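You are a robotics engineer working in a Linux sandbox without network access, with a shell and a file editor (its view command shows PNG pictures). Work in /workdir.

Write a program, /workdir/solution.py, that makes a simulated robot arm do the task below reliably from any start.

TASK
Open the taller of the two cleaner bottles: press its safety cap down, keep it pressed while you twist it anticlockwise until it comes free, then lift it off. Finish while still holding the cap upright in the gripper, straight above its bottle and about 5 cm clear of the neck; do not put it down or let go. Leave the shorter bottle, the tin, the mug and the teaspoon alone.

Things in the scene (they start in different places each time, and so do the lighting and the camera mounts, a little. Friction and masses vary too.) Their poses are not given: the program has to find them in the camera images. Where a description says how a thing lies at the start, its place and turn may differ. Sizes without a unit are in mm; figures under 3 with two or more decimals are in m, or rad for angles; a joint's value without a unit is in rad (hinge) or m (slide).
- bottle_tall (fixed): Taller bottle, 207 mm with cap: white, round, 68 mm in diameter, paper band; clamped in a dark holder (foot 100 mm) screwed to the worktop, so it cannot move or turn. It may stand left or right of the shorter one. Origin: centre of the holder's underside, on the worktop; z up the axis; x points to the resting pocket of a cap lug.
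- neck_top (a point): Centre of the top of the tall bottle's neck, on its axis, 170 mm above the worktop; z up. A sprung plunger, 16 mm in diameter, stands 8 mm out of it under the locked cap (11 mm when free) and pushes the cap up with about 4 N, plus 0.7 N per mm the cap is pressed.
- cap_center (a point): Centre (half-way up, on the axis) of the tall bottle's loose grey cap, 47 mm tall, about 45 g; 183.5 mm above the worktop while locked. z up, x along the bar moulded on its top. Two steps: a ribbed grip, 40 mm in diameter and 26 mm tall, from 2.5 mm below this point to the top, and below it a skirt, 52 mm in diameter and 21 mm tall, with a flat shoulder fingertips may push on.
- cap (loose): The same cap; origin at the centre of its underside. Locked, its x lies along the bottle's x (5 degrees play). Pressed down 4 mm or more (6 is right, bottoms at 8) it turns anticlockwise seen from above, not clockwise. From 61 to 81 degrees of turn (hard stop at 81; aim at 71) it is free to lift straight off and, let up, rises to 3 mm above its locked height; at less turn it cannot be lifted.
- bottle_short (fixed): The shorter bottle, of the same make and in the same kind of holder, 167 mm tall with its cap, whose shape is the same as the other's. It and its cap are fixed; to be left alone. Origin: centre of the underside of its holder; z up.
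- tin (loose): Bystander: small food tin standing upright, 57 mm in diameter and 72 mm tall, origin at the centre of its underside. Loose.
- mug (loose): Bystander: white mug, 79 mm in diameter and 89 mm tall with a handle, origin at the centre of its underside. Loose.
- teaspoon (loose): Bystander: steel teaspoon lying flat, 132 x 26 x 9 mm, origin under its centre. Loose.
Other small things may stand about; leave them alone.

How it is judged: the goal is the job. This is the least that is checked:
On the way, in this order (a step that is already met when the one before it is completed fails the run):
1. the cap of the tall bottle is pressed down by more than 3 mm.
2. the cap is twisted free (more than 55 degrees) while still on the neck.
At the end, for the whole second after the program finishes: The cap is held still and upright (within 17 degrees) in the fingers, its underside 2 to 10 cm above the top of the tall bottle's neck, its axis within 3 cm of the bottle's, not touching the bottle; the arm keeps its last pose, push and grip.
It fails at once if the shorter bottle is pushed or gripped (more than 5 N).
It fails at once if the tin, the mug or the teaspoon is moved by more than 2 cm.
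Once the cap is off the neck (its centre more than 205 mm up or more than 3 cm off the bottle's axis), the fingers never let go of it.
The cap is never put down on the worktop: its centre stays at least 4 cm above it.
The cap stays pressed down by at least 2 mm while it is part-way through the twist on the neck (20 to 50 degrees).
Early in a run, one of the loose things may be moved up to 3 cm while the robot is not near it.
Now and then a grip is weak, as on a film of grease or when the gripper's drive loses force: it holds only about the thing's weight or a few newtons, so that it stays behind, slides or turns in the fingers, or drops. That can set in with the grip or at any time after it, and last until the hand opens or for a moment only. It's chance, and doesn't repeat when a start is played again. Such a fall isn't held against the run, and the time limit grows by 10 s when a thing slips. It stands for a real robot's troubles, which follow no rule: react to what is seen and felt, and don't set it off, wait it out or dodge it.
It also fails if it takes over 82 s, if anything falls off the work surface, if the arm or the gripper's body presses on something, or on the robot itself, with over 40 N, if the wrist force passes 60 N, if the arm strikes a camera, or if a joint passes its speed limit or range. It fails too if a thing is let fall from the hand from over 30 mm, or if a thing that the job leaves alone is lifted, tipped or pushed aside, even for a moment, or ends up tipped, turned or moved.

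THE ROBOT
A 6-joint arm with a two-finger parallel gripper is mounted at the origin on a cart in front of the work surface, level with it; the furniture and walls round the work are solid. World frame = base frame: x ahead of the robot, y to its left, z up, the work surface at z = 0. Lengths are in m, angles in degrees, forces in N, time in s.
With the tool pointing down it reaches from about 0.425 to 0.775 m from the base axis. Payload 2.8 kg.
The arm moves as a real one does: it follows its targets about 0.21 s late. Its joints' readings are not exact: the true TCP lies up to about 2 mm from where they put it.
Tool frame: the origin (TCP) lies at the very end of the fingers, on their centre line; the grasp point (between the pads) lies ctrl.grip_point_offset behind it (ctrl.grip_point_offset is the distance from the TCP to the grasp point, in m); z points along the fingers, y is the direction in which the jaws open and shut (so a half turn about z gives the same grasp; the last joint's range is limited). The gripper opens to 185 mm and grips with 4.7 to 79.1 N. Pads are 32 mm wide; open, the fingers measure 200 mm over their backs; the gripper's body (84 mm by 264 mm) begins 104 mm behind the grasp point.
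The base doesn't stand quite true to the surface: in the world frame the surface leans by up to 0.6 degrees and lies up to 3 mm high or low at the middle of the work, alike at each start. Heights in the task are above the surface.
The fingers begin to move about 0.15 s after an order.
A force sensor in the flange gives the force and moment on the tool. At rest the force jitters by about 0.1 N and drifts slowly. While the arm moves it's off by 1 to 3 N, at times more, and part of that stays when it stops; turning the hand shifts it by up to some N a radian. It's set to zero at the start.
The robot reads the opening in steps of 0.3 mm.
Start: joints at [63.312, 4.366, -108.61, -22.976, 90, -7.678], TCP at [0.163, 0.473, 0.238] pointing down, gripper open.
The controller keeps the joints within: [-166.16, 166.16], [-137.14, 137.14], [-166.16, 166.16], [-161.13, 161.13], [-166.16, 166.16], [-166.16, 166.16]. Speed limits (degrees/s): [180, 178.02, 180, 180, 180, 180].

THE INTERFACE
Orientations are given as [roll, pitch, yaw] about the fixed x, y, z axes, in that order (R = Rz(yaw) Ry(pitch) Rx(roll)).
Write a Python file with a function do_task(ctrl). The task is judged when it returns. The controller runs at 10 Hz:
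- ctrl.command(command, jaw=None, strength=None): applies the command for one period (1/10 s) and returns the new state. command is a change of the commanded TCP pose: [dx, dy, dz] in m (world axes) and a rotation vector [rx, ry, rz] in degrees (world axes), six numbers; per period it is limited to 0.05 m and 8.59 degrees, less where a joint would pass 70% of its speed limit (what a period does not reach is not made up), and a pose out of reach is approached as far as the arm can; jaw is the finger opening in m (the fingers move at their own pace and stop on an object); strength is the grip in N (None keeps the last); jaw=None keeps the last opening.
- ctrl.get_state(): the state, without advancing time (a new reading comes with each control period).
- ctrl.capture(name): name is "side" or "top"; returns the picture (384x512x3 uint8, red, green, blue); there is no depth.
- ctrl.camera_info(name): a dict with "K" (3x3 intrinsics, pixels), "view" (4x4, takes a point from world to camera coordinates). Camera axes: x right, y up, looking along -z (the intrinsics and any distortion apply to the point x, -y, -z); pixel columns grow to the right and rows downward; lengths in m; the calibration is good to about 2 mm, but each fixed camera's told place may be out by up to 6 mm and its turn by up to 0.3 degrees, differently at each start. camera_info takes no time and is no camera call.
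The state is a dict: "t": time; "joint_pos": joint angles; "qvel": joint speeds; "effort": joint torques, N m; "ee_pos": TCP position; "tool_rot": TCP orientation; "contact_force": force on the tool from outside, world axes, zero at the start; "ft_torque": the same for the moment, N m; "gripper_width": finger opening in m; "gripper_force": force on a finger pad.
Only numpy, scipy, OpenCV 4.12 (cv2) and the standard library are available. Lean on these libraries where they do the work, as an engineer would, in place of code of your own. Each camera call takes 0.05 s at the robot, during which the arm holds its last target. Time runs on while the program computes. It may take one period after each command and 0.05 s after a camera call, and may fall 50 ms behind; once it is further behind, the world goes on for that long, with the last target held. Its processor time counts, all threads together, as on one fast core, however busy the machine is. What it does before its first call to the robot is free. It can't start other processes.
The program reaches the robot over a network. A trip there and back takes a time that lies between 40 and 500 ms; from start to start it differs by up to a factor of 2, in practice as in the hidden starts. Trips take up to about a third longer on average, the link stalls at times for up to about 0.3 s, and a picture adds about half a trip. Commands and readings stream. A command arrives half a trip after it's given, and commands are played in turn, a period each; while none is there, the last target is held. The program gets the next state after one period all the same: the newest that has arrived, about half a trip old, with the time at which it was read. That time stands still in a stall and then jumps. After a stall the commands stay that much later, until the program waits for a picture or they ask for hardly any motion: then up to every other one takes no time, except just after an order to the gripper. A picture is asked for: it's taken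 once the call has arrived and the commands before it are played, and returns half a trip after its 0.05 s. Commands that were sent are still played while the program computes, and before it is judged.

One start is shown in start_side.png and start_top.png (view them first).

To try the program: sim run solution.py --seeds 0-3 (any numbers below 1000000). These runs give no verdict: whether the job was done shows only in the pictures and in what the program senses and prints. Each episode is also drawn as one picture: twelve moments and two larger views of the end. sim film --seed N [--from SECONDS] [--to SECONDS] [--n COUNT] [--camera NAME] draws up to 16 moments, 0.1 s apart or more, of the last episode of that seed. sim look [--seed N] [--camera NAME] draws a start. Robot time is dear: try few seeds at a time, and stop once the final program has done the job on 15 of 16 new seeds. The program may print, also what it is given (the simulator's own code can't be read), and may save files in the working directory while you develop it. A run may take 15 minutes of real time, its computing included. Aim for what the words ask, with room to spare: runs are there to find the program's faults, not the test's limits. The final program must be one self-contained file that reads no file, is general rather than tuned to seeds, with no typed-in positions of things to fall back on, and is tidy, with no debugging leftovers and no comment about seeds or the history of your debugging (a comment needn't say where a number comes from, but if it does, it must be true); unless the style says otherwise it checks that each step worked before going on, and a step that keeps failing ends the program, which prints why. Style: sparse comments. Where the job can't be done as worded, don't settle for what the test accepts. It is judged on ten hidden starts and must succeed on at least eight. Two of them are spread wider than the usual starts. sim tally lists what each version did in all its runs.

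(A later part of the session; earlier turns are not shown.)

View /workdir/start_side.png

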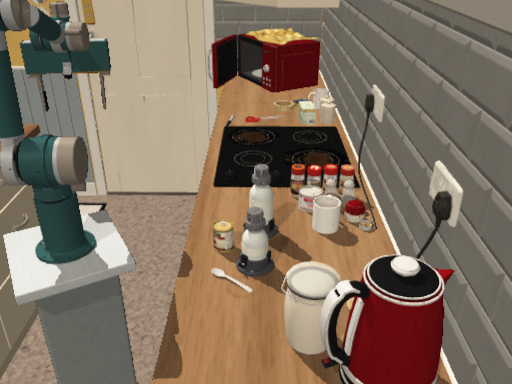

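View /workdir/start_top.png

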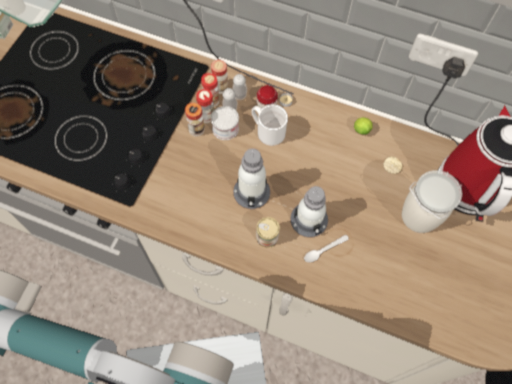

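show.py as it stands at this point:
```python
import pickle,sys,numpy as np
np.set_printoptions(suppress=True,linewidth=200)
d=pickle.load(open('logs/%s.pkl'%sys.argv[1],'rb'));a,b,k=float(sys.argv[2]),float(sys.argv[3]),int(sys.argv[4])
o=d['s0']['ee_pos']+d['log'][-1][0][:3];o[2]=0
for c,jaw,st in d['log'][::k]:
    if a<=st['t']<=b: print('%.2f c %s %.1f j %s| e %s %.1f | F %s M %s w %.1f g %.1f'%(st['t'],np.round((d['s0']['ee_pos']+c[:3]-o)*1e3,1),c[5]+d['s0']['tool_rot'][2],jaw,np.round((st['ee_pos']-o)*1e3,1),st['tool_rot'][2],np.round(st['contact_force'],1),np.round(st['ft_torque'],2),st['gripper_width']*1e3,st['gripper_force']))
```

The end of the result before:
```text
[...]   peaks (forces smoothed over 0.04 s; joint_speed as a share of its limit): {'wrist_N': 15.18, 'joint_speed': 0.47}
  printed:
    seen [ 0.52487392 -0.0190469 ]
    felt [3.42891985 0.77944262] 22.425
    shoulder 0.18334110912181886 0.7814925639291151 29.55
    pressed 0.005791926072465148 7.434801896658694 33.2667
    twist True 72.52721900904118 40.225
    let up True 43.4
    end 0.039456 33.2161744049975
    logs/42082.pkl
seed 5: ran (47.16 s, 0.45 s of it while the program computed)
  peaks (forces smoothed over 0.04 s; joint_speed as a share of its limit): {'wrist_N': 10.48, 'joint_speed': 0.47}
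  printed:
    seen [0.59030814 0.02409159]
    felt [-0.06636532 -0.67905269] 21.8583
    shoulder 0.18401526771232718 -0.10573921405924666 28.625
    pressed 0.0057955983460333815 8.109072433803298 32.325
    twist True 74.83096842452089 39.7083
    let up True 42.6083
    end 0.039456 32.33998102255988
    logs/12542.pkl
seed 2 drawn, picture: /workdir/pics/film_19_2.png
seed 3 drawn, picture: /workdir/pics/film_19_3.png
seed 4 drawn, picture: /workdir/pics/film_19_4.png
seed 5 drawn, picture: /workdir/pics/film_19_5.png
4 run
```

```bash
cd /workdir; python3 show.py 9139 22 50 2; python3 show.py 79126 31 43 2
```

View /workdir/pics/film_19_5.png

```text
22.11 c [ -4.1   4.5 167. ] -132.4 j 0.03| e [ -3.9   3.9 168.1] -131.5 | F [ 3.6 -5.4 -7.2] M [-1.68 -1.38 -0.03] w 58.5 g 4.6
22.27 c [ -4.1   4.5 167. ] -132.4 j 0.1| e [ -3.9   3.9 168.1] -131.5 | F [ 3.7 -5.6 -6.9] M [-1.68 -1.38 -0.03] w 58.5 g 4.6
22.53 c [ -3.    3.5 167. ] -132.4 j 0.1| e [ -3.9   3.9 168.1] -131.5 | F [ 3.7 -5.6 -7.2] M [-1.68 -1.39 -0.03] w 58.5 g 4.6
22.74 c [  0.2   0.5 167. ] -132.4 j 0.1| e [ -3.9   3.9 168.1] -131.5 | F [ 3.7 -5.6 -7. ] M [-1.68 -1.38 -0.03] w 58.5 g 4.6
22.93 c [  0.2   0.5 170.9] -132.4 j None| e [ -3.9   4.1 168. ] -131.5 | F [-2.6  1.6 -0.1] M [-0.03  0.02  0.02] w 66.0 g 0.0
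23.12 c [  0.2   0.5 179.5] -132.4 j None| e [ -3.7   4.4 168.1] -131.5 | F [-2.9  1.5  0.6] M [-0.04  0.    0.01] w 96.2 g 0.0
23.32 c [  0.2   0.5 188.1] -132.4 j None| e [ -3.3   4.5 167.8] -131.5 | F [-3.5  2.   0.1] M [-0.02  0.03  0.02] w 99.9 g 0.0
23.52 c [  0.2   0.5 192. ] -132.4 j None| e [  0.3   2.9 168.8] -131.4 | F [-3.8  1.6  0.4] M [-0.04 -0.02  0.03] w 99.9 g 0.0
23.73 c [  0.2   0.5 192. ] -132.4 j None| e [ -0.1   1.8 170.7] -131.5 | F [-2.9  1.9 -0.3] M [-0.05 -0.02  0.02] w 99.9 g 0.0
23.92 c [  0.2   0.5 192. ] -132.4 j None| e [  0.4   1.1 179.5] -131.5 | F [-3.5  1.7  0.3] M [-0.05 -0.01  0.01] w 99.9 g 0.0
24.13 c [  0.2   0.5 192. ] -132.4 j None| e [  0.7   0.9 188.7] -131.5 | F [-2.4  2.   0.5] M [-0.04 -0.    0.01] w 99.9 g 0.0
24.32 c [  0.2   0.5 192. ] -132.4 j None| e [  0.6   0.9 191.9] -131.5 | F [-2.8  1.6 -0.3] M [-0.04 -0.01  0.02] w 99.9 g 0.0
24.53 c [  0.2   0.5 192. ] -132.4 j None| e [  0.4   1.  192.5] -131.5 | F [-2.8  1.7 -0.2] M [-0.05 -0.01  0.02] w 99.9 g 0.0
24.71 c [  0.2   0.5 192. ] -132.4 j None| e [  0.4   1.  192.6] -131.5 | F [-2.9  1.4 -0.1] M [-0.04 -0.    0.01] w 99.9 g 0.0
24.91 c [  0.   0. 192.] -132.4 j None| e [  0.4   1.  192.7] -131.5 | F [-2.8  1.6  0. ] M [-0.04 -0.01  0.01] w 99.9 g 0.0
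25.06 c [  0.   0. 192.] -132.4 j 0.045| e [  0.4   1.  192.8] -131.5 | F [-2.7  1.4 -0.1] M [-0.04 -0.01  0.01] w 99.9 g 0.0
25.34 c [  0.   0. 192.] -132.4 j 0.045| e [  0.5   1.  192.8] -131.5 | F [-2.6  1.3 -0.2] M [-0.04 -0.    0.02] w 99.9 g 0.0
25.52 c [  0.   0. 192.] -132.4 j 0.045| e [  0.4   1.  192.8] -131.5 | F [-2.7  1.4 -0.3] M [-0.04 -0.    0.02] w 99.9 g 0.0
25.74 c [  0.   0. 192.] -132.4 j 0.045| e [  0.3   0.6 192.8] -131.5 | F [-2.8  1.5 -0. ] M [-0.05 -0.01  0.02] w 95.9 g 0.0
25.90 c [  0.   0. 192.] -132.4 j 0.045| e [  0.3   0.5 192.8] -131.5 | F [-2.5  1.3 -0.3] M [-0.05 -0.01  0.01] w 68.8 g 0.0
26.01 c [  0.   0. 192.] -132.4 j 0.045| e [  0.3   0.5 192.8] -131.5 | F [-2.7  1.6 -0.3] M [-0.04  0.    0.02] w 49.8 g 0.0
26.34 c [  0.    0.  191.6] -132.4 j None| e [  0.3   0.5 192.9] -131.5 | F [-2.6  1.3 -0.3] M [-0.04 -0.    0.01] w 44.9 g 0.0
26.52 c [  0.    0.  190.8] -132.4 j None| e [  0.3   0.5 192.9] -131.5 | F [-2.6  1.4 -0.2] M [-0.05 -0.    0.01] w 44.9 g 0.0
26.68 c [  0.   0. 190.] -132.4 j None| e [  0.3   0.5 192.9] -131.5 | F [-2.7  1.3 -0. ] M [-0.04 -0.    0.02] w 44.9 g 0.0
26.92 c [  0.    0.  189.2] -132.4 j None| e [  0.3   0.5 192.9] -131.5 | F [-2.8  1.3 -0.1] M [-0.04 -0.    0.01] w 44.9 g 0.0
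27.14 c [  0.    0.  188.4] -132.4 j None| e [  0.3   0.5 192.9] -131.5 | F [-2.7  1.4 -0.3] M [-0.04  0.    0.02] w 44.9 g 0.0
27.27 c [  0.    0.  187.6] -132.4 j None| e [  0.4   0.4 192.9] -131.5 | F [-2.9  1.6 -0.7] M [-0.03  0.01  0.02] w 44.9 g 0.0
27.41 c [  0.    0.  186.8] -132.4 j None| e [  1.1   0.1 193.5] -131.5 | F [-4.5  2.3 -0.8] M [0.09 0.25 0.03] w 44.9 g 0.6
27.72 c [  0.   0. 186.] -132.4 j None| e [  0.5   0.4 190.8] -131.5 | F [-2.8  2.5  0.5] M [-0.04  0.    0.01] w 44.9 g 0.0
27.83 c [  0.    0.  185.2] -132.4 j None| e [  0.4   0.4 189.9] -131.5 | F [-3.3  1.8  0.3] M [-0.04 -0.01  0.01] w 44.9 g 0.0
28.14 c [  0.    0.  184.4] -132.4 j None| e [  0.3   0.5 188.5] -131.5 | F [-2.6  2.4  0.3] M [-0.05 -0.    0.01] w 44.9 g 0.0
28.34 c [  0.    0.  183.6] -132.4 j None| e [  0.3   0.5 187.6] -131.5 | F [-2.7  2.   0.5] M [-0.04 -0.01  0.01] w 44.9 g 0.0
28.41 c [  0.    0.  182.8] -132.4 j None| e [  0.3   0.5 187.3] -131.5 | F [-2.8  2.2  0.6] M [-0.04 -0.01  0.01] w 44.9 g 0.0
28.73 c [  0.   0. 182.] -132.4 j None| e [  0.2   0.5 186.1] -131.5 | F [-2.1  1.6  0.6] M [-0.03  0.    0.01] w 44.9 g 0.0
28.88 c [  0.    0.  181.2] -132.4 j None| e [  0.2   0.5 185.5] -131.5 | F [-2.   2.2  0.8] M [-0.03  0.01  0.01] w 44.9 g 0.0
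29.12 c [  0.    0.  180.4] -132.4 j None| e [  0.2   0.4 184.5] -131.5 | F [-2.3  1.7  0.4] M [-0.04  0.01  0.01] w 44.9 g 0.0
29.32 c [  0.    0.  179.6] -132.4 j None| e [  0.3   0.4 183.8] -131.5 | F [-3.9  2.4  2.3] M [0.2  0.33 0.02] w 44.9 g 1.1
29.47 c [  0.    0.  178.8] -132.4 j None| e [  0.5   0.2 183.5] -131.5 | F [-4.   2.   4.6] M [0.1  0.31 0.02] w 44.9 g 1.7
29.69 c [  0.    0.  178.8] -132.4 j 0.03| e [  0.5   0.2 182.6] -131.5 | F [-3.9  2.   5. ] M [0.04 0.18 0.02] w 44.9 g 2.0
29.87 c [  0.    0.  178.8] -132.4 j 0.03| e [  0.5   0.2 181.9] -131.5 | F [-4.   1.4  5.3] M [-0.01  0.09  0.03] w 44.9 g 2.3
30.12 c [  0.    0.  178.8] -132.4 j 0.03| e [  0.5   0.2 180.9] -131.5 | F [-3.7  1.5  6. ] M [-0.02  0.11  0.02] w 44.9 g 2.6
30.33 c [  0.    0.  178.8] -132.4 j 0.03| e [  0.5   0.2 180.2] -131.5 | F [-2.8  1.1  5.9] M [-0.23 -0.23  0.02] w 44.4 g 3.9
30.52 c [  0.    0.  178.8] -132.4 j 0.03| e [  0.5   0.2 180. ] -131.5 | F [-4.6  2.2  6.7] M [0.02 0.27 0.02] w 39.5 g 31.0
31.70 c [  0.    0.  178.8] -132.4 j None| e [  0.5   0.2 180. ] -131.5 | F [-4.4  2.2  7. ] M [0.02 0.28 0.02] w 39.5 g 31.0
31.86 c [  0.    0.  178.8] -132.4 j None| e [  0.5   0.2 180. ] -131.5 | F [-4.4  2.2  6.9] M [0.02 0.28 0.02] w 39.5 g 31.0
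32.10 c [  0.    0.  178.2] -132.4 j None| e [  0.5   0.2 180. ] -131.5 | F [-4.5  2.2  6.8] M [0.02 0.28 0.02] w 39.5 g 31.0
32.29 c [  0.    0.  176.6] -132.4 j None| e [  0.5   0.2 180. ] -131.5 | F [-4.4  2.1  6.8] M [0.01 0.27 0.02] w 39.5 g 31.0
33.36 c [  0.    0.  176.6] -132.4 j None| e [  0.6   0.2 177.9] -131.5 | F [-5.5  2.6  8.4] M [0.11 0.53 0.02] w 39.5 g 31.3
33.58 c [  0.    0.  176.6] -129.9 j None| e [  0.6   0.2 177.9] -131.5 | F [-5.7  2.7  8.5] M [0.11 0.53 0.02] w 39.5 g 31.3
33.78 c [  0.    0.  176.6] -124.9 j None| e [  0.6   0.2 177.9] -131.5 | F [-5.8  2.7  8.6] M [0.12 0.53 0.03] w 39.5 g 31.3
33.98 c [  0.    0.  176.6] -119.9 j None| e [  0.5   0.2 177.9] -131.5 | F [-5.5  2.4  8.6] M [0.12 0.53 0.03] w 39.5 g 31.3
34.19 c [  0.    0.  176.6] -114.9 j None| e [  0.6   0.2 177.9] -130.9 | F [-4.1  2.1  8.2] M [-0.    0.14  0.01] w 39.5 g 31.2
34.37 c [  0.    0.  176.6] -109.9 j None| e [  0.7   0.1 178. ] -128.0 | F [-4.1  2.8  8.3] M [ 0.    0.06 -0.01] w 39.5 g 31.2
34.58 c [  0.    0.  176.6] -104.9 j None| e [  0.8   0.1 178.1] -123.1 | F [-3.8  2.6  7.4] M [-0.02 -0.   -0.01] w 39.5 g 31.2
34.67 c [  0.    0.  176.6] -99.9 j None| e [  0.8   0.1 178.1] -120.7 | F [-3.6  2.2  7.5] M [-0.02 -0.   -0.01] w 39.5 g 31.2
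34.94 c [  0.    0.  176.6] -94.9 j None| e [  0.8   0.1 178.1] -114.7 | F [-4.   1.5  7.8] M [-0.01  0.01 -0.  ] w 39.5 g 31.2
35.10 c [  0.    0.  176.6] -89.9 j None| e [  0.8   0.1 178.1] -110.9 | F [-3.4  1.5  7.6] M [-0.01  0.   -0.01] w 39.5 g 31.2
35.37 c [  0.    0.  176.6] -84.9 j None| e [  0.8   0.1 178.1] -104.2 | F [-3.8  1.2  7.6] M [-0.    0.01 -0.01] w 39.5 g 31.2
35.61 c [  0.    0.  176.6] -79.9 j None| e [  0.8   0.1 178.1] -98.2 | F [-3.5  0.9  7.8] M [-0.    0.01 -0.01] w 39.5 g 31.2
35.77 c [  0.    0.  176.6] -74.9 j None| e [  0.8   0.1 178.1] -94.2 | F [-3.2  1.4  7.8] M [ 0.    0.02 -0.02] w 39.5 g 31.2
35.91 c [  0.    0.  176.6] -69.9 j None| e [  0.8   0.1 178.1] -90.7 | F [-3.2  1.3  7.5] M [ 0.01  0.   -0.02] w 39.5 g 31.2
36.11 c [  0.    0.  176.6] -64.9 j None| e [  0.8   0.1 178.1] -86.7 | F [-4.6  2.   7.5] M [ 0.    0.   -0.02] w 39.5 g 31.2
36.37 c [  0.    0.  176.6] -59.9 j None| e [  0.8   0.1 178.1] -80.8 | F [-4.5  1.1  8. ] M [ 0.01 -0.01 -0.02] w 39.5 g 31.2
36.59 c [  0.    0.  176.6] -58.7 j None| e [  0.8   0.1 178.1] -75.3 | F [-3.4  0.1  7.6] M [ 0.02  0.01 -0.02] w 39.5 g 31.2
36.79 c [  0.    0.  176.6] -57.5 j None| e [  0.8   0.1 178.1] -70.3 | F [-2.8  1.   7.8] M [ 0.01  0.02 -0.03] w 39.5 g 31.2
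36.96 c [  0.    0.  176.6] -56.3 j None| e [  0.8   0.1 178.1] -66.1 | F [-3.9  0.6  8.2] M [ 0.01  0.02 -0.03] w 39.5 g 31.2
37.12 c [  0.    0.  176.6] -55.1 j None| e [  0.8   0.1 178.1] -62.2 | F [-2.9  1.   8.1] M [ 0.01  0.02 -0.03] w 39.5 g 31.2
37.27 c [  0.    0.  176.6] -53.9 j None| e [  0.8   0.1 178. ] -59.6 | F [-3.1  1.   7.9] M [-0.    0.02 -0.04] w 39.5 g 31.2
37.53 c [  0.    0.  176.6] -52.7 j None| e [  0.8   0.1 178. ] -57.4 | F [-5.2  0.8  8.7] M [ 0.19  0.31 -0.06] w 39.5 g 31.2
37.78 c [  0.    0.  176.6] -51.5 j None| e [  0.7   0.2 178. ] -55.8 | F [-7.1  2.5  9.4] M [ 0.71  1.18 -0.11] w 39.5 g 31.4
38.00 c [  0.    0.  176.6] -50.3 j None| e [  0.5   0.3 177.8] -54.5 | F [-9.1  2.6 11. ] M [ 0.75  1.49 -0.13] w 39.5 g 31.6
38.13 c [  0.    0.  176.6] -49.1 j None| e [  0.4   0.3 177.7] -53.7 | F [-9.7  2.8 10. ] M [ 0.88  1.8  -0.16] w 39.5 g 31.9
38.38 c [  0.    0.  176.6] -47.9 j None| e [  0.3   0.4 177.6] -52.3 | F [-12.5   3.9  12.6] M [ 1.11  2.37 -0.33] w 39.5 g 33.0
38.52 c [  0.    0.  176.6] -48.7 j None| e [  0.3   0.4 177.6] -51.5 | F [-12.8   4.   13.2] M [ 1.14  2.53 -0.51] w 39.5 g 33.8
38.75 c [  0.    0.  176.6] -56.2 j None| e [  0.3   0.3 177.6] -50.2 | F [-13.9   4.9  14.4] M [ 1.21  2.77 -0.92] w 39.5 g 34.4
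39.01 c [  0.    0.  176.6] -61.0 j None| e [  0.3   0.3 177.6] -48.8 | F [-13.1   4.7  14.5] M [ 1.06  2.66 -1.48] w 39.5 g 35.2
40.17 c [  0.    0.  176.6] -61.0 j None| e [  0.4   0.3 177.6] -59.9 | F [-3.9 -0.6  7.7] M [-0.07 -0.02 -0.01] w 39.5 g 34.5
40.34 c [  0.    0.  177.1] -61.0 j None| e [  0.4   0.3 177.6] -59.9 | F [-3.8 -0.4  7.7] M [-0.07 -0.02 -0.01] w 39.5 g 34.5
40.58 c [  0.    0.  178.1] -61.0 j None| e [  0.4   0.3 177.6] -59.9 | F [-3.8 -0.5  7.8] M [-0.07 -0.03 -0.01] w 39.5 g 34.5
40.75 c [  0.    0.  179.1] -61.0 j None| e [  0.4   0.3 177.6] -59.9 | F [-4.  -0.5  7.8] M [-0.07 -0.03 -0.01] w 39.5 g 34.5
40.98 c [  0.    0.  180.1] -61.0 j None| e [  0.4   0.3 177.6] -59.9 | F [-3.8 -0.4  7.8] M [-0.07 -0.03 -0.01] w 39.5 g 34.5
41.15 c [  0.    0.  181.1] -61.0 j None| e [  0.4   0.3 177.6] -59.9 | F [-3.8 -0.6  7.6] M [-0.07 -0.03 -0.01] w 39.5 g 34.5
41.38 c [  0.    0.  182.1] -61.0 j None| e [  0.3   0.3 177.6] -59.9 | F [-2.1 -1.1  7.7] M [-0.23 -0.56 -0.01] w 39.5 g 34.4
41.58 c [  0.    0.  183.1] -61.0 j None| e [ -0.4   0.6 177.1] -59.9 | F [-1.3 -1.5  7.9] M [-0.26 -0.49 -0.02] w 39.5 g 34.5
41.73 c [  0.    0.  184.1] -61.0 j None| e [ -0.4   0.6 177.7] -59.9 | F [-1.9 -1.3  7.8] M [-0.25 -0.52 -0.01] w 39.5 g 34.4
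41.91 c [  0.    0.  185.1] -61.0 j None| e [ -0.5   0.7 178.5] -59.9 | F [-2.1 -1.3  7.1] M [-0.26 -0.52 -0.02] w 39.5 g 34.3
42.17 c [  0.    0.  186.1] -61.0 j None| e [ -0.7   0.8 179.5] -59.9 | F [-2.3 -0.8  6.4] M [-0.23 -0.43 -0.02] w 39.5 g 34.2
42.33 c [  0.    0.  187.1] -61.0 j None| e [ -0.8   0.8 180.2] -59.9 | F [-2.6 -0.9  6.5] M [-0.23 -0.41 -0.02] w 39.5 g 34.1
42.56 c [  0.    0.  188.1] -61.0 j None| e [ -0.9   0.9 181.1] -59.9 | F [-1.8 -1.   6.1] M [-0.22 -0.39 -0.01] w 39.5 g 33.9
42.77 c [  0.    0.  189.1] -61.0 j None| e [ -1.1   0.9 182. ] -59.9 | F [-2.6 -1.   4.9] M [-0.2  -0.37 -0.01] w 39.5 g 33.8
42.96 c [  0.    0.  190.1] -61.0 j None| e [ -1.2   1.  183.8] -60.0 | F [-5.  -0.6  3.5] M [ 0.06  0.19 -0.02] w 39.5 g 33.6
43.19 c [  0.    0.  191.1] -61.0 j None| e [ -0.4   0.6 186.9] -60.1 | F [-4.3 -0.4  1.3] M [ 0.02  0.07 -0.03] w 39.5 g 33.2
43.36 c [  0.    0.  193.6] -61.0 j None| e [ -0.4   0.6 187.7] -60.1 | F [-3.8 -0.7 -1.6] M [-0.02 -0.05 -0.02] w 39.5 g 32.8
43.52 c [  0.    0.  200.3] -61.0 j None| e [ -0.    0.5 189. ] -60.1 | F [-3.4  0.  -0.5] M [-0.03 -0.03 -0.02] w 39.5 g 32.8
43.79 c [  0.    0.  209.6] -61.0 j None| e [  0.1   0.4 190.6] -60.1 | F [-3.1 -0.1 -0.2] M [-0.03 -0.01 -0.02] w 39.5 g 32.8
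43.92 c [  0.   0. 220.] -61.0 j None| e [  0.2   0.4 191.3] -60.1 | F [-3.2  0.  -1. ] M [-0.03 -0.03 -0.02] w 39.5 g 32.8
44.18 c [  0.    0.  230.1] -61.0 j None| e [  0.1   0.4 194.1] -60.1 | F [-3.2 -0.7 -1.6] M [-0.02 -0.03 -0.01] w 39.5 g 32.8
44.37 c [  0.    0.  238.3] -61.0 j None| e [  0.2   0.4 199.3] -60.1 | F [-3.7  0.2 -1.1] M [-0.03 -0.03 -0.02] w 39.5 g 32.8
44.54 c [  0.    0.  243.1] -61.0 j None| e [  0.2   0.4 206.2] -60.1 | F [-4.3 -0.4 -1.5] M [-0.02 -0.03 -0.02] w 39.5 g 32.8
45.70 c [  0.    0.  243.7] -61.0 j None| e [  0.1   0.4 244.2] -60.1 | F [-3.3 -0.4 -1.3] M [-0.02 -0.04 -0.02] w 39.5 g 32.8
45.88 c [  0.    0.  243.7] -61.0 j None| e [  0.2   0.4 244.4] -60.1 | F [-3.6 -0.4 -1.3] M [-0.02 -0.03 -0.02] w 39.5 g 32.8
31.29 c [  0.    0.  176.9] -132.6 j None| e [  0.7   0.2 178.6] -131.7 | F [-4.8 -1.2  7.5] M [0.18 0.69 0.01] w 39.5 g 31.3
31.49 c [  0.    0.  176.9] -132.6 j None| e [  0.7   0.2 178.6] -131.7 | F [-4.9 -1.2  7.5] M [0.18 0.72 0.01] w 39.5 g 31.4
31.64 c [  0.    0.  176.9] -130.1 j None| e [  0.7   0.2 178.5] -131.7 | F [-4.8 -1.3  7.5] M [0.18 0.72 0.02] w 39.5 g 31.4
31.89 c [  0.    0.  176.9] -125.1 j None| e [  0.7   0.2 178.5] -131.7 | F [-4.8 -1.3  7.5] M [0.18 0.72 0.02] w 39.5 g 31.4
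32.03 c [  0.    0.  176.9] -120.1 j None| e [  0.7   0.2 178.5] -131.7 | F [-4.8 -1.5  7.7] M [0.18 0.72 0.02] w 39.5 g 31.4
32.23 c [  0.    0.  176.9] -115.1 j None| e [  0.8   0.1 178.7] -130.0 | F [-3.4 -2.   6.7] M [ 0.03  0.26 -0.01] w 39.5 g 31.3
32.48 c [  0.    0.  176.9] -110.1 j None| e [  0.9   0.1 178.8] -124.8 | F [-3.1 -3.   7.2] M [-0.03  0.08 -0.02] w 39.5 g 31.3
32.67 c [  0.    0.  176.9] -105.1 j None| e [  1.    0.1 178.8] -120.1 | F [-2.4 -2.7  7.8] M [-0.03  0.07 -0.02] w 39.5 g 31.2
32.87 c [  0.    0.  176.9] -100.1 j None| e [  1.    0.1 178.8] -115.2 | F [-2.5 -2.8  6.6] M [-0.03  0.07 -0.  ] w 39.5 g 31.2
33.04 c [  0.    0.  176.9] -95.1 j None| e [  1.    0.1 178.8] -110.9 | F [-1.8 -2.3  7. ] M [-0.01  0.07 -0.02] w 39.5 g 31.2
33.22 c [  0.    0.  176.9] -90.1 j None| e [  1.    0.1 178.8] -106.6 | F [-2.7 -2.2  6.4] M [-0.02  0.06 -0.02] w 39.5 g 31.2
33.46 c [  0.    0.  176.9] -85.1 j None| e [  1.    0.1 178.8] -100.6 | F [-2.2 -3.3  6.8] M [-0.02  0.07 -0.03] w 39.5 g 31.2
33.66 c [  0.    0.  176.9] -80.1 j None| e [  1.    0.1 178.8] -95.6 | F [-1.8 -1.8  6.9] M [-0.01  0.08 -0.02] w 39.5 g 31.2
33.90 c [  0.    0.  176.9] -75.1 j None| e [  1.    0.1 178.8] -89.7 | F [-2.2 -2.5  7.1] M [-0.02  0.07 -0.02] w 39.5 g 31.2
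34.02 c [  0.    0.  176.9] -70.1 j None| e [  1.    0.1 178.8] -86.7 | F [-2.2 -3.1  7.1] M [-0.01  0.08 -0.02] w 39.5 g 31.2
34.28 c [  0.    0.  176.9] -65.1 j None| e [  1.    0.1 178.8] -80.3 | F [-1.6 -2.8  6.7] M [-0.02  0.07 -0.03] w 39.5 g 31.2
34.49 c [  0.    0.  176.9] -60.1 j None| e [  1.    0.1 178.8] -75.1 | F [-1.1 -2.8  6.1] M [-0.01  0.07 -0.02] w 39.5 g 31.2
34.69 c [  0.    0.  176.9] -58.9 j None| e [  1.    0.1 178.8] -70.1 | F [-0.9 -3.3  6.8] M [-0.01  0.06 -0.02] w 39.5 g 31.2
34.86 c [  0.    0.  176.9] -57.7 j None| e [  1.    0.1 178.8] -66.0 | F [-1.1 -2.7  6.8] M [-0.02  0.06 -0.03] w 39.5 g 31.2
35.07 c [  0.    0.  176.9] -56.5 j None| e [  1.    0.1 178.8] -61.2 | F [-1.9 -2.6  6.9] M [-0.01  0.07 -0.03] w 39.5 g 31.2
35.26 c [  0.    0.  176.9] -55.3 j None| e [  1.    0.1 178.8] -58.8 | F [-1.4 -2.7  6.7] M [-0.01  0.07 -0.03] w 39.5 g 31.2
35.47 c [  0.    0.  176.9] -54.1 j None| e [  1.    0.1 178.8] -57.3 | F [-1.1 -2.9  7.7] M [-0.02  0.07 -0.03] w 39.5 g 31.2
35.67 c [  0.    0.  176.9] -52.9 j None| e [  1.    0.1 178.8] -56.1 | F [-0.1 -3.4  7.5] M [-0.02  0.06 -0.03] w 39.5 g 31.2
35.89 c [  0.    0.  176.9] -51.7 j None| e [  1.    0.1 178.8] -54.7 | F [-0.5 -3.1  7.3] M [-0.02  0.06 -0.02] w 39.5 g 31.2
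36.06 c [  0.    0.  176.9] -50.5 j None| e [  0.9   0.1 178.7] -53.7 | F [-1.3 -2.7  7.4] M [ 0.03  0.27 -0.04] w 39.5 g 31.2
36.29 c [  0.    0.  176.9] -49.3 j None| e [  0.9   0.1 178.7] -52.3 | F [-5.3 -2.   8.2] M [ 0.2   1.09 -0.1 ] w 39.5 g 31.3
36.46 c [  0.    0.  176.9] -48.1 j None| e [  0.8   0.1 178.7] -51.3 | F [-8.5 -1.2  9.4] M [ 0.36  1.93 -0.15] w 39.5 g 31.5
36.67 c [  0.    0.  176.9] -46.9 j None| e [  0.7   0.1 178.5] -50.0 | F [-9.1 -1.4 11.4] M [ 0.3   2.29 -0.24] w 39.5 g 31.9
36.88 c [  0.    0.  176.9] -45.7 j None| e [  0.6   0.  178.5] -48.8 | F [-9.2 -1.7 11.1] M [ 0.37  2.32 -0.49] w 39.5 g 32.9
37.09 c [  0.    0.  176.9] -50.0 j None| e [  0.6   0.  178.5] -47.6 | F [-8.8 -1.3 11.7] M [ 0.31  2.44 -0.84] w 39.5 g 33.8
37.25 c [  0.    0.  176.9] -56.6 j None| e [  0.6   0.  178.5] -46.8 | F [-9.2 -1.2 12.1] M [ 0.31  2.43 -1.16] w 39.5 g 34.7
38.16 c [  0.    0.  176.9] -57.8 j None| e [  0.7   0.  178.5] -56.5 | F [-1.3 -3.4  7.3] M [-0.1   0.05 -0.01] w 39.5 g 34.3
38.33 c [  0.    0.  176.9] -57.8 j None| e [  0.7   0.1 178.6] -56.8 | F [-1.2 -4.   7. ] M [-0.12  0.04 -0.01] w 39.5 g 34.3
38.54 c [  0.    0.  177.9] -57.8 j None| e [  0.7   0.1 178.6] -56.8 | F [-1.1 -4.   7.2] M [-0.12  0.04 -0.01] w 39.5 g 34.3
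38.74 c [  0.    0.  178.9] -57.8 j None| e [  0.7   0.1 178.5] -56.9 | F [-1.1 -4.   7.1] M [-0.12  0.05 -0.01] w 39.5 g 34.3
38.97 c [  0.    0.  179.9] -57.8 j None| e [  0.7   0.1 178.6] -56.9 | F [-1.  -4.1  7.2] M [-0.12  0.04 -0.01] w 39.5 g 34.3
39.10 c [  0.    0.  180.9] -57.8 j None| e [  0.7   0.1 178.6] -56.9 | F [-1.1 -4.2  7.5] M [-0.12  0.05 -0.01] w 39.5 g 34.3
39.27 c [  0.    0.  181.9] -57.8 j None| e [  0.7   0.1 178.6] -56.9 | F [-1.2 -3.9  7.3] M [-0.12  0.04 -0.01] w 39.5 g 34.3
39.52 c [  0.    0.  182.9] -57.8 j None| e [  0.3   0.2 178.2] -56.9 | F [ 1.  -4.4  7.6] M [-0.29 -0.49 -0.02] w 39.5 g 34.4
39.75 c [  0.    0.  183.9] -57.8 j None| e [ -0.    0.3 178.2] -56.9 | F [ 0.9 -4.5  8.3] M [-0.28 -0.47 -0.02] w 39.5 g 34.4
39.97 c [  0.    0.  184.9] -57.8 j None| e [ -0.1   0.4 178.5] -56.9 | F [ 0.7 -4.7  7.8] M [-0.3  -0.52 -0.02] w 39.5 g 34.3
40.12 c [  0.    0.  185.9] -57.8 j None| e [ -0.1   0.4 179.2] -56.9 | F [ 0.5 -4.5  6.9] M [-0.27 -0.46 -0.02] w 39.5 g 34.2
40.37 c [  0.    0.  186.9] -57.8 j None| e [ -0.3   0.5 180.2] -56.9 | F [ 0.1 -4.2  5.8] M [-0.25 -0.42 -0.02] w 39.5 g 34.1
40.53 c [  0.    0.  187.9] -57.8 j None| e [ -0.4   0.5 180.8] -56.9 | F [ 0.4 -4.5  5.5] M [-0.25 -0.4  -0.02] w 39.5 g 34.0
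40.77 c [  0.    0.  188.9] -57.8 j None| e [ -0.6   0.6 181.7] -56.9 | F [-0.2 -3.7  4.9] M [-0.22 -0.35 -0.02] w 39.5 g 33.8
40.92 c [  0.    0.  189.9] -57.8 j None| e [ -0.7   0.6 182.4] -56.9 | F [ 0.  -3.5  4.2] M [-0.22 -0.36 -0.02] w 39.5 g 33.8
41.08 c [  0.    0.  190.9] -57.8 j None| e [ -0.9   0.7 183.2] -56.9 | F [-0.  -3.5  3.4] M [-0.23 -0.48 -0.03] w 39.5 g 33.6
41.37 c [  0.    0.  191.9] -57.8 j None| e [ -0.6   0.6 187.7] -57.0 | F [-0.2 -3.2 -2.2] M [-0.06  0.   -0.01] w 39.5 g 32.7
41.48 c [  0.    0.  194.4] -57.8 j None| e [ -0.5   0.5 188.7] -57.0 | F [-0.7 -3.3 -1.9] M [-0.05  0.01 -0.02] w 39.5 g 32.7
41.72 c [  0.   0. 201.] -57.8 j None| e [ -0.    0.3 190.8] -57.0 | F [-1.4 -3.  -1.8] M [-0.05  0.03 -0.02] w 39.5 g 32.7
41.96 c [  0.    0.  210.3] -57.8 j None| e [  0.1   0.3 192.3] -57.0 | F [-1.3 -3.3 -0.9] M [-0.07  0.02 -0.02] w 39.5 g 32.7
42.14 c [  0.    0.  220.7] -57.8 j None| e [  0.    0.3 194.1] -57.0 | F [-0.9 -3.8 -1.8] M [-0.08  0.02 -0.02] w 39.5 g 32.7
42.37 c [  0.    0.  230.6] -57.8 j None| e [  0.1   0.3 200.3] -57.0 | F [-1.1 -2.6 -1.3] M [-0.05  0.01 -0.01] w 39.5 g 32.7
42.56 c [  0.    0.  238.8] -57.8 j None| e [  0.2   0.3 208.4] -57.0 | F [-0.7 -3.  -1.3] M [-0.05  0.01 -0.01] w 39.5 g 32.7
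42.74 c [  0.    0.  243.6] -57.8 j None| e [  0.3   0.4 217.5] -57.0 | F [-0.6 -2.9 -1.5] M [-0.07  0.02 -0.01] w 39.5 g 32.7
```

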